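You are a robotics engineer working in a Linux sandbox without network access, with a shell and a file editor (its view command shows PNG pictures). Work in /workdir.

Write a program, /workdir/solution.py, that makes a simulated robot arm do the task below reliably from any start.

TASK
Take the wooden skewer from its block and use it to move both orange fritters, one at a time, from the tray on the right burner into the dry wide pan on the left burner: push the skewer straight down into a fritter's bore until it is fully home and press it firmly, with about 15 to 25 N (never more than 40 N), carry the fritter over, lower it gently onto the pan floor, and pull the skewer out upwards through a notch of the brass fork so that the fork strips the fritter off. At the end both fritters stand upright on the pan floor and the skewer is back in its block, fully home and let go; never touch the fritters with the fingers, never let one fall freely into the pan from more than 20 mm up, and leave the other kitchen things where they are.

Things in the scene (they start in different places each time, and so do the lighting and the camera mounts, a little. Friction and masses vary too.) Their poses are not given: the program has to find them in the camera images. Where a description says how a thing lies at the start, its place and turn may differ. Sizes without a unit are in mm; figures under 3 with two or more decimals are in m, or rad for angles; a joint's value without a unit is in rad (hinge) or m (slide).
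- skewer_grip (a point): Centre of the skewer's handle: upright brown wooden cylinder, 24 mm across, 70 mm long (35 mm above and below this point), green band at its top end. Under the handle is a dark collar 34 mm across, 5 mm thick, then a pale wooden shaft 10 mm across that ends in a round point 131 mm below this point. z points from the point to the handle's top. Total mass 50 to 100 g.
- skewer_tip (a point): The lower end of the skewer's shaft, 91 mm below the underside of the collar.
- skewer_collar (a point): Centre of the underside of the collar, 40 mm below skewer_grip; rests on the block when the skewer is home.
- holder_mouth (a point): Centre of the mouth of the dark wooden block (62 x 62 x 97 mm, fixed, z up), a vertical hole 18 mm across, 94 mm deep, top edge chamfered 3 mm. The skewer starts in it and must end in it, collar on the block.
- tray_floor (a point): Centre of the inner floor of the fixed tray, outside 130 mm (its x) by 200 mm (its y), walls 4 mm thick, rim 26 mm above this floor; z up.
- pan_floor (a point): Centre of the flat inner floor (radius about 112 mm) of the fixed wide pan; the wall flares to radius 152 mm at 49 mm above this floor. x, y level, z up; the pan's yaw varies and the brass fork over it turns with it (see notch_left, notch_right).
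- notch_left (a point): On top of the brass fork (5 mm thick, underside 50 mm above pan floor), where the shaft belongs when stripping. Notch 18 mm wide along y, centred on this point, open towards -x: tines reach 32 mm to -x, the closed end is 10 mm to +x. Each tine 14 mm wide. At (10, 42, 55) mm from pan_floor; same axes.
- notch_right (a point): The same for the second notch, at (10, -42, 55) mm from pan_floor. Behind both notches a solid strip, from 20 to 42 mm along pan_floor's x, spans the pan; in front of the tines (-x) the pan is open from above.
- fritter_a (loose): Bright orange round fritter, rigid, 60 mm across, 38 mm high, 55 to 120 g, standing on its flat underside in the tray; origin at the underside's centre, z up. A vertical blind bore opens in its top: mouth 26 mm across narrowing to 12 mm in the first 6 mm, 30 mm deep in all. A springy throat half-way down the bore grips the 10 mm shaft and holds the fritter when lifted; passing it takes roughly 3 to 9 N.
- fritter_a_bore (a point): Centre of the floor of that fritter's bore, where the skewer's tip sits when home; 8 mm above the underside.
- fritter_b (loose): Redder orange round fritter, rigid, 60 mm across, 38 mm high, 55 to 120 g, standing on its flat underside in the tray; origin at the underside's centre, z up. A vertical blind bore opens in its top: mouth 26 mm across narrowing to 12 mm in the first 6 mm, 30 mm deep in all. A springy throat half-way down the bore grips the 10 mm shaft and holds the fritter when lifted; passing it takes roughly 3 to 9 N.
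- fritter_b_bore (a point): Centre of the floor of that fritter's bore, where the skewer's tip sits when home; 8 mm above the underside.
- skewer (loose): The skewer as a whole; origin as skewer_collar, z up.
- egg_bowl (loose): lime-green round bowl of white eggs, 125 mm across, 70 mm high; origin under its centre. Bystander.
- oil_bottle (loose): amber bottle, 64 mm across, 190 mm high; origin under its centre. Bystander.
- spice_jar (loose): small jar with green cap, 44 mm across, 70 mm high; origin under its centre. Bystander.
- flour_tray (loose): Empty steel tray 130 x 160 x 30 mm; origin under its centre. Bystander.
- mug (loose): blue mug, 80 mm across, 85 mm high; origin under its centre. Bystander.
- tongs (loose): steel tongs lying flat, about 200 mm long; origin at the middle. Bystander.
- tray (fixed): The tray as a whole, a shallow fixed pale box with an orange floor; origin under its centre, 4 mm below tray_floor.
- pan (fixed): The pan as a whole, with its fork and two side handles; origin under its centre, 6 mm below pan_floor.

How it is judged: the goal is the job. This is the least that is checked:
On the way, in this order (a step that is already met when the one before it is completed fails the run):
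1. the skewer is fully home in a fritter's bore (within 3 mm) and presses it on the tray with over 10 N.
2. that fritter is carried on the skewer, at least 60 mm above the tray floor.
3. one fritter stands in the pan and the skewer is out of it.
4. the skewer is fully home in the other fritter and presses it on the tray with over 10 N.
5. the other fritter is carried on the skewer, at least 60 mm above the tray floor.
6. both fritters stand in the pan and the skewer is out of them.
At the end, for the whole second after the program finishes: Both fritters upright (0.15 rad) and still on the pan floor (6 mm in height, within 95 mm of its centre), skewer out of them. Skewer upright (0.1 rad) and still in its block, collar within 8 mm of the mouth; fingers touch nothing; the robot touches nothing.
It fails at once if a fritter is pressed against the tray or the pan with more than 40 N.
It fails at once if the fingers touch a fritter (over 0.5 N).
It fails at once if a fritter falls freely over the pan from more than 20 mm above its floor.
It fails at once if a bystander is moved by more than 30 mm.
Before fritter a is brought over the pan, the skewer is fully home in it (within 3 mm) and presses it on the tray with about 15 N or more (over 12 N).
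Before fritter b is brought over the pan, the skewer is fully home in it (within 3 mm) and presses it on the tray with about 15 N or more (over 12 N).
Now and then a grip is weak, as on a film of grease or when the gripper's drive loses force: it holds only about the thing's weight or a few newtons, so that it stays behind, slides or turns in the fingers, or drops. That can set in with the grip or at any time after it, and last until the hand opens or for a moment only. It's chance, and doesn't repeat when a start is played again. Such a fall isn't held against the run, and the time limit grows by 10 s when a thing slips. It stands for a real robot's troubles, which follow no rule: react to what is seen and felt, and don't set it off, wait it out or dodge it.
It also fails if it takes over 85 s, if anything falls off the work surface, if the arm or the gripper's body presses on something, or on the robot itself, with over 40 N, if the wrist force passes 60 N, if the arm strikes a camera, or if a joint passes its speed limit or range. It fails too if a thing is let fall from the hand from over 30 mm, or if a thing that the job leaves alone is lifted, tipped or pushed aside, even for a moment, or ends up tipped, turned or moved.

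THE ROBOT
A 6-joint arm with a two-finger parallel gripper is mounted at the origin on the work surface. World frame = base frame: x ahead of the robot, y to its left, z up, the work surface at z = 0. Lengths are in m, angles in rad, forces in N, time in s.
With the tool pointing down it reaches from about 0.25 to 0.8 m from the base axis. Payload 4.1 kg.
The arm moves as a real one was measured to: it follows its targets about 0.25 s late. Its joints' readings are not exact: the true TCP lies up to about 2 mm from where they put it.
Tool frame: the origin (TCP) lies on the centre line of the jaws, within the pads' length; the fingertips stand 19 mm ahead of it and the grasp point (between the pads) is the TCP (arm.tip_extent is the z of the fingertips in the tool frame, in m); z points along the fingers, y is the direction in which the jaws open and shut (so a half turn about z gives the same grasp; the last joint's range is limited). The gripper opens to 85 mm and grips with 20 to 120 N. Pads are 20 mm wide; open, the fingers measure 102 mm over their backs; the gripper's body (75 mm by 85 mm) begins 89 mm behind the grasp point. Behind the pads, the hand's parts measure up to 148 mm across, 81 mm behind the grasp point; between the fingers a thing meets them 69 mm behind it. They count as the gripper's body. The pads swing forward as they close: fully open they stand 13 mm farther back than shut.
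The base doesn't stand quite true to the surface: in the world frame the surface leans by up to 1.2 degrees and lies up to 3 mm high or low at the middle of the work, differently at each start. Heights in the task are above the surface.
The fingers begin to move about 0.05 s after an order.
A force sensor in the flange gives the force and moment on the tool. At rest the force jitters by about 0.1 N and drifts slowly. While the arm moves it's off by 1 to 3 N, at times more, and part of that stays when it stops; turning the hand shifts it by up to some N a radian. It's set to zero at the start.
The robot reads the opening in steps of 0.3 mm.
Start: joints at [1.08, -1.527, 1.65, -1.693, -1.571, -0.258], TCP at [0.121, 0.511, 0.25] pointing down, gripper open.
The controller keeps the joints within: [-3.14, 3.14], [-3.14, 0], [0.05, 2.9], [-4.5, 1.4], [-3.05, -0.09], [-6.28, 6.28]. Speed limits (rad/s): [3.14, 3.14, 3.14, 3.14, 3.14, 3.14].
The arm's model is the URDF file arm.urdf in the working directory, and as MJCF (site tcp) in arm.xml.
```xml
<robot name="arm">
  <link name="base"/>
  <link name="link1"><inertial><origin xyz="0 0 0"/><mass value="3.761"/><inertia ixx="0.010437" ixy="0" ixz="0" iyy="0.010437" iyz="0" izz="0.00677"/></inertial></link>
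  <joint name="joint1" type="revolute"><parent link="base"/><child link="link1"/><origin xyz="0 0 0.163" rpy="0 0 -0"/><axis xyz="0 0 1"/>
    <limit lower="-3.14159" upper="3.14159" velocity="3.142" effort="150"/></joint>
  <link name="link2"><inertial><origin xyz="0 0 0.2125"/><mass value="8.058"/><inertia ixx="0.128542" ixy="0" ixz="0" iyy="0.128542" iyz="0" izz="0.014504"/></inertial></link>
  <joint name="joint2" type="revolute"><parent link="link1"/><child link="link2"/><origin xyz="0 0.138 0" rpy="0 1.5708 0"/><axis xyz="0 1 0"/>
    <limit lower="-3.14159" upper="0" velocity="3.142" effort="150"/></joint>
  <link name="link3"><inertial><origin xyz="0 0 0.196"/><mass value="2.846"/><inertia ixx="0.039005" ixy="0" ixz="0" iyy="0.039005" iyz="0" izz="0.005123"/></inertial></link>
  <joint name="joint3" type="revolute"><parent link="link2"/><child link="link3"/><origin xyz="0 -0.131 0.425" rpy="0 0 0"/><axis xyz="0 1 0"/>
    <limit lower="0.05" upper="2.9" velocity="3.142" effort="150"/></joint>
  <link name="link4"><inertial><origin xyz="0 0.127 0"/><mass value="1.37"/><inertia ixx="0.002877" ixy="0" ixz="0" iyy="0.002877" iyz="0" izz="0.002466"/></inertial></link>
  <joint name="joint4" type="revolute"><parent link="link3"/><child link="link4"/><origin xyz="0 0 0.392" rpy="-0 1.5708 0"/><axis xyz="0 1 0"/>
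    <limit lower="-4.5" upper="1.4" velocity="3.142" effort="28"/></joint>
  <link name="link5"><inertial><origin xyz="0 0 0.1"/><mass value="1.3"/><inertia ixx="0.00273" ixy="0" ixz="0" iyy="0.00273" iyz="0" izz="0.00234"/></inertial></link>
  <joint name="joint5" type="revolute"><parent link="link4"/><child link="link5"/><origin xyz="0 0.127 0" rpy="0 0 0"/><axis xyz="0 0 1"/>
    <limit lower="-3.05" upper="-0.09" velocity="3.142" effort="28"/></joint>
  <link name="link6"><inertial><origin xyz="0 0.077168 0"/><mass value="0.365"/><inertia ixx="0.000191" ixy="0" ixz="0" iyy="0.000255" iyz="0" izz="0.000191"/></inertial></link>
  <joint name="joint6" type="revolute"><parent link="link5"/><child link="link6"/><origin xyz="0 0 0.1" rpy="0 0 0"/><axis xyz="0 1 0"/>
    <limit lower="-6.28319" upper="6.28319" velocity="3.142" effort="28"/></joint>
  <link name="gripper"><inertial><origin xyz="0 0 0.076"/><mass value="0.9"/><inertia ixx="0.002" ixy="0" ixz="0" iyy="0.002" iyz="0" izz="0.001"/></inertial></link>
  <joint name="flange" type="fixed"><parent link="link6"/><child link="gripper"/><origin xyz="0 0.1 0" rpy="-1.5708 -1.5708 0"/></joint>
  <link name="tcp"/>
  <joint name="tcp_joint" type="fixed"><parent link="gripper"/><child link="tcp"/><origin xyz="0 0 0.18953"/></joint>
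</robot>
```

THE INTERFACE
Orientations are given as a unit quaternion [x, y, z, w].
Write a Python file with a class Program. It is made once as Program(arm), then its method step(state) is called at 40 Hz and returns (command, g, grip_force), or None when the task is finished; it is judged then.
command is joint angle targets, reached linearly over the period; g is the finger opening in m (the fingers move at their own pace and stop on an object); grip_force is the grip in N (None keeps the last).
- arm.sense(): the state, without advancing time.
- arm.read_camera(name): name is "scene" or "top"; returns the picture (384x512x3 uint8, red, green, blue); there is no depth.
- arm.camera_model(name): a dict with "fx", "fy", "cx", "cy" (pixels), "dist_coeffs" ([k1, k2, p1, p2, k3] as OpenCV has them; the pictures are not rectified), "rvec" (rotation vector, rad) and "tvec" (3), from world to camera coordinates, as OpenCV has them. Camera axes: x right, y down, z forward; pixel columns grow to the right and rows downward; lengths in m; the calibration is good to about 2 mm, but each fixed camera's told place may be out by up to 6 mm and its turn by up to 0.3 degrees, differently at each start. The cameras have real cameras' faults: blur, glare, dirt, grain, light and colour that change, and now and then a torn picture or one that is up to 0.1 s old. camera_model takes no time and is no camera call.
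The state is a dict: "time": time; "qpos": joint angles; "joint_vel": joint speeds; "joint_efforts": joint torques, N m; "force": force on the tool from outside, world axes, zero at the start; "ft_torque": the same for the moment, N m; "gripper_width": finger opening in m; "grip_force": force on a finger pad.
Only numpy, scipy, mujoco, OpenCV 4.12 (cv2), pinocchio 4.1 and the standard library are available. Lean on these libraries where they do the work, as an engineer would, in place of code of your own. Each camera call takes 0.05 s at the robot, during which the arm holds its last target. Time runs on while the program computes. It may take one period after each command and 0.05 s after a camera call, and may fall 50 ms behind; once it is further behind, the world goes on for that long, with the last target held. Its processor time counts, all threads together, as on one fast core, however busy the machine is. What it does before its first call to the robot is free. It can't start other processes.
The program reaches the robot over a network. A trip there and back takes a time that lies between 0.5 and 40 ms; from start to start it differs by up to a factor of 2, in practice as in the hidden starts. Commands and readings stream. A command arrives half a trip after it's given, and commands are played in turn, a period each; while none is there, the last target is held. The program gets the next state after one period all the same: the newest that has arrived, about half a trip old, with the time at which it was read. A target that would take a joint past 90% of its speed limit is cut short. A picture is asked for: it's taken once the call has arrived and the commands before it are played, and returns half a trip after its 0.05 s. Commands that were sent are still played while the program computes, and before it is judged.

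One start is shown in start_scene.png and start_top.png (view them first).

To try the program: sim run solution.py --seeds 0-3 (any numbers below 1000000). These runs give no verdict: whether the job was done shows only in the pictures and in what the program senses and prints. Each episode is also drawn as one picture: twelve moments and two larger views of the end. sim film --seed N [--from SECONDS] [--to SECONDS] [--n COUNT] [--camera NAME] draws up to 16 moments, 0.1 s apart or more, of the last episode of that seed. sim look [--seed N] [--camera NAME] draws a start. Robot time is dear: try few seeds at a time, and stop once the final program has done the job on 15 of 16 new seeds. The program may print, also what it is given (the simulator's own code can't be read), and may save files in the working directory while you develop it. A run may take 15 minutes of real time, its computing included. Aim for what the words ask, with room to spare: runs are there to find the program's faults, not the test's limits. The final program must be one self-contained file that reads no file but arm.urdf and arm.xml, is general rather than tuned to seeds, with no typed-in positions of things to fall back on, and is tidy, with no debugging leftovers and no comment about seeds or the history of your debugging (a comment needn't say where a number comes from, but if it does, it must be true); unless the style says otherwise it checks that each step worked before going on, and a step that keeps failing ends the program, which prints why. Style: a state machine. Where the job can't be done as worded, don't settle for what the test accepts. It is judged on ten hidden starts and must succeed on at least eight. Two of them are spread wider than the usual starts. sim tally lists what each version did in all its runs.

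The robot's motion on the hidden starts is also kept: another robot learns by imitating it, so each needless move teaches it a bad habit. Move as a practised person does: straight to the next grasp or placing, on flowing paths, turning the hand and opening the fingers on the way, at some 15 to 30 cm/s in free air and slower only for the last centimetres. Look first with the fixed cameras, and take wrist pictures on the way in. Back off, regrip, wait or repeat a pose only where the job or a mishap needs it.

```bash
cd /workdir; ls -la; cat arm.xml; sim --help; nproc
```

View /workdir/start_scene.png

View /workdir/start_top.png

```text
total 496
drwxr-xr-x  3 agent agent   4096 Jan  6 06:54 .
drwxr-xr-x 23 root  root    4096 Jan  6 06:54 ..
-rw-r--r--  1 agent agent   2854 Jan  1  1970 arm.urdf
-rw-r--r--  1 agent agent   1909 Jan  1  1970 arm.xml
drwxr-xr-x  2 agent agent   4096 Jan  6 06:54 pics
-rw-r--r--  1 agent agent 223642 Jan  1  1970 start_scene.png
-rw-r--r--  1 agent agent 258953 Jan  1  1970 start_top.png
<mujoco model="arm">
  <compiler angle="radian" eulerseq="XYZ"/>
  <worldbody>
    <body name="link1" pos="0 0 0.163" euler="0 0 -0">
      <joint name="joint1" axis="0 0 1" range="-3.14159 3.14159" armature="2.92"/>
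      <inertial pos="0 0 0" mass="3.761" fullinertia="0.010437 0.010437 0.00677 0 0 0"/>
      <body name="link2" pos="0 0.138 0" euler="0 1.5708 0">
        <joint name="joint2" axis="0 1 0" range="-3.14159 0" armature="2.92"/>
        <inertial pos="0 0 0.2125" mass="8.058" fullinertia="0.128542 0.128542 0.014504 0 0 0"/>
        <body name="link3" pos="0 -0.131 0.425" euler="0 0 0">
          <joint name="joint3" axis="0 1 0" range="0.05 2.9" armature="2.59"/>
          <inertial pos="0 0 0.196" mass="2.846" fullinertia="0.039005 0.039005 0.005123 0 0 0"/>
          <body name="link4" pos="0 0 0.392" euler="-0 1.5708 0">
            <joint name="joint4" axis="0 1 0" range="-4.5 1.4" armature="0.303"/>
            <inertial pos="0 0.127 0" mass="1.37" fullinertia="0.002877 0.002877 0.002466 0 0 0"/>
            <body name="link5" pos="0 0.127 0" euler="0 0 0">
              <joint name="joint5" axis="0 0 1" range="-3.05 -0.09" armature="0.298"/>
              <inertial pos="0 0 0.1" mass="1.3" fullinertia="0.00273 0.00273 0.00234 0 0 0"/>
              <body name="link6" pos="0 0 0.1" euler="0 0 0">
                <joint name="joint6" axis="0 1 0" range="-6.28319 6.28319" armature="0.292"/>
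                <inertial pos="0 0.077168 0" mass="0.365" fullinertia="0.000191 0.000255 0.000191 0 0 0"/>
                <body name="gripper" pos="0 0.1 0" euler="-1.5708 -1.5708 0">
                  <inertial pos="0 0 0.076" mass="0.9" diaginertia="0.002 0.002 0.001"/>
                  <site name="tcp" pos="0 0 0.18953"/>
                </body>
              </body>
            </body>
          </body>
        </body>
      </body>
    </body>
  </worldbody>
</mujoco>usage: sim [-h] {run,look,film,tally} ...

positional arguments:
  {run,look,film,tally}

options:
  -h, --help            show this help message and exit
4
```

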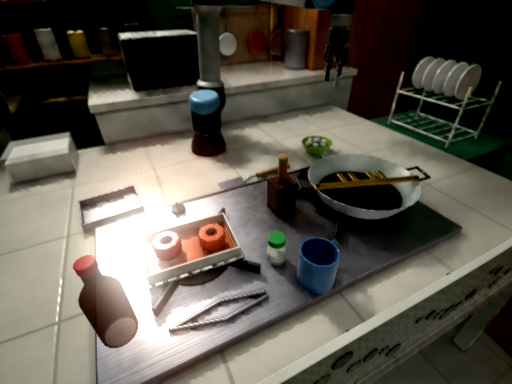

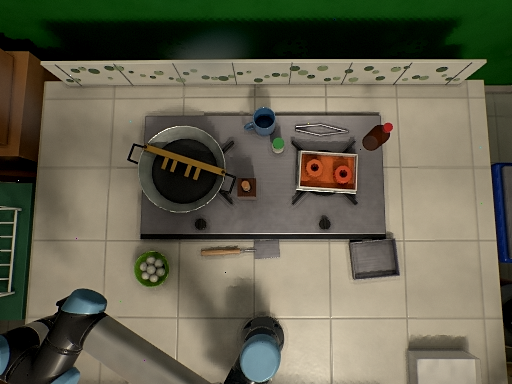

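```bash
cd /workdir; for c in run look film tally; do sim $c -h; done; ls pics; sim look --seed 1; sim look --seed 2 --camera top; ls -la pics; python -c "import cv2,scipy,mujoco,pinocchio;print(scipy.__version__,mujoco.__version__)"; python -c "import matplotlib"
```

```text
usage: sim run [-h] [--seeds SEEDS] [--film] program

positional arguments:
  program

options:
  -h, --help     show this help message and exit
  --seeds SEEDS
  --film
usage: sim look [-h] [--seed SEED] [--camera CAMERA]

options:
  -h, --help       show this help message and exit
  --seed SEED
  --camera CAMERA
usage: sim film [-h] [--seed SEED] [--from START] [--to STOP] [--n N]
                [--camera CAMERA]

options:
  -h, --help       show this help message and exit
  --seed SEED
  --from START
  --to STOP
  --n N
  --camera CAMERA
usage: sim tally [-h] [program]

positional arguments:
  program

options:
  -h, --help  show this help message and exit
picture: /workdir/pics/look_1.png
picture: /workdir/pics/look_2.png
total 620
drwxr-xr-x 2 agent agent   4096 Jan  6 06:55 .
drwxr-xr-x 3 agent agent   4096 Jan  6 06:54 ..
-rw-r--r-- 1 agent agent 249973 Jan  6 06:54 look_1.png
-rw-r--r-- 1 agent agent 371263 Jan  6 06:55 look_2.png
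1.16.1 3.10.0
Traceback (most recent call last):
  File "<string>", line 1, in <module>
    import matplotlib
ModuleNotFoundError: No module named 'matplotlib'
```

View /workdir/pics/look_1.png

View /workdir/pics/look_2.png

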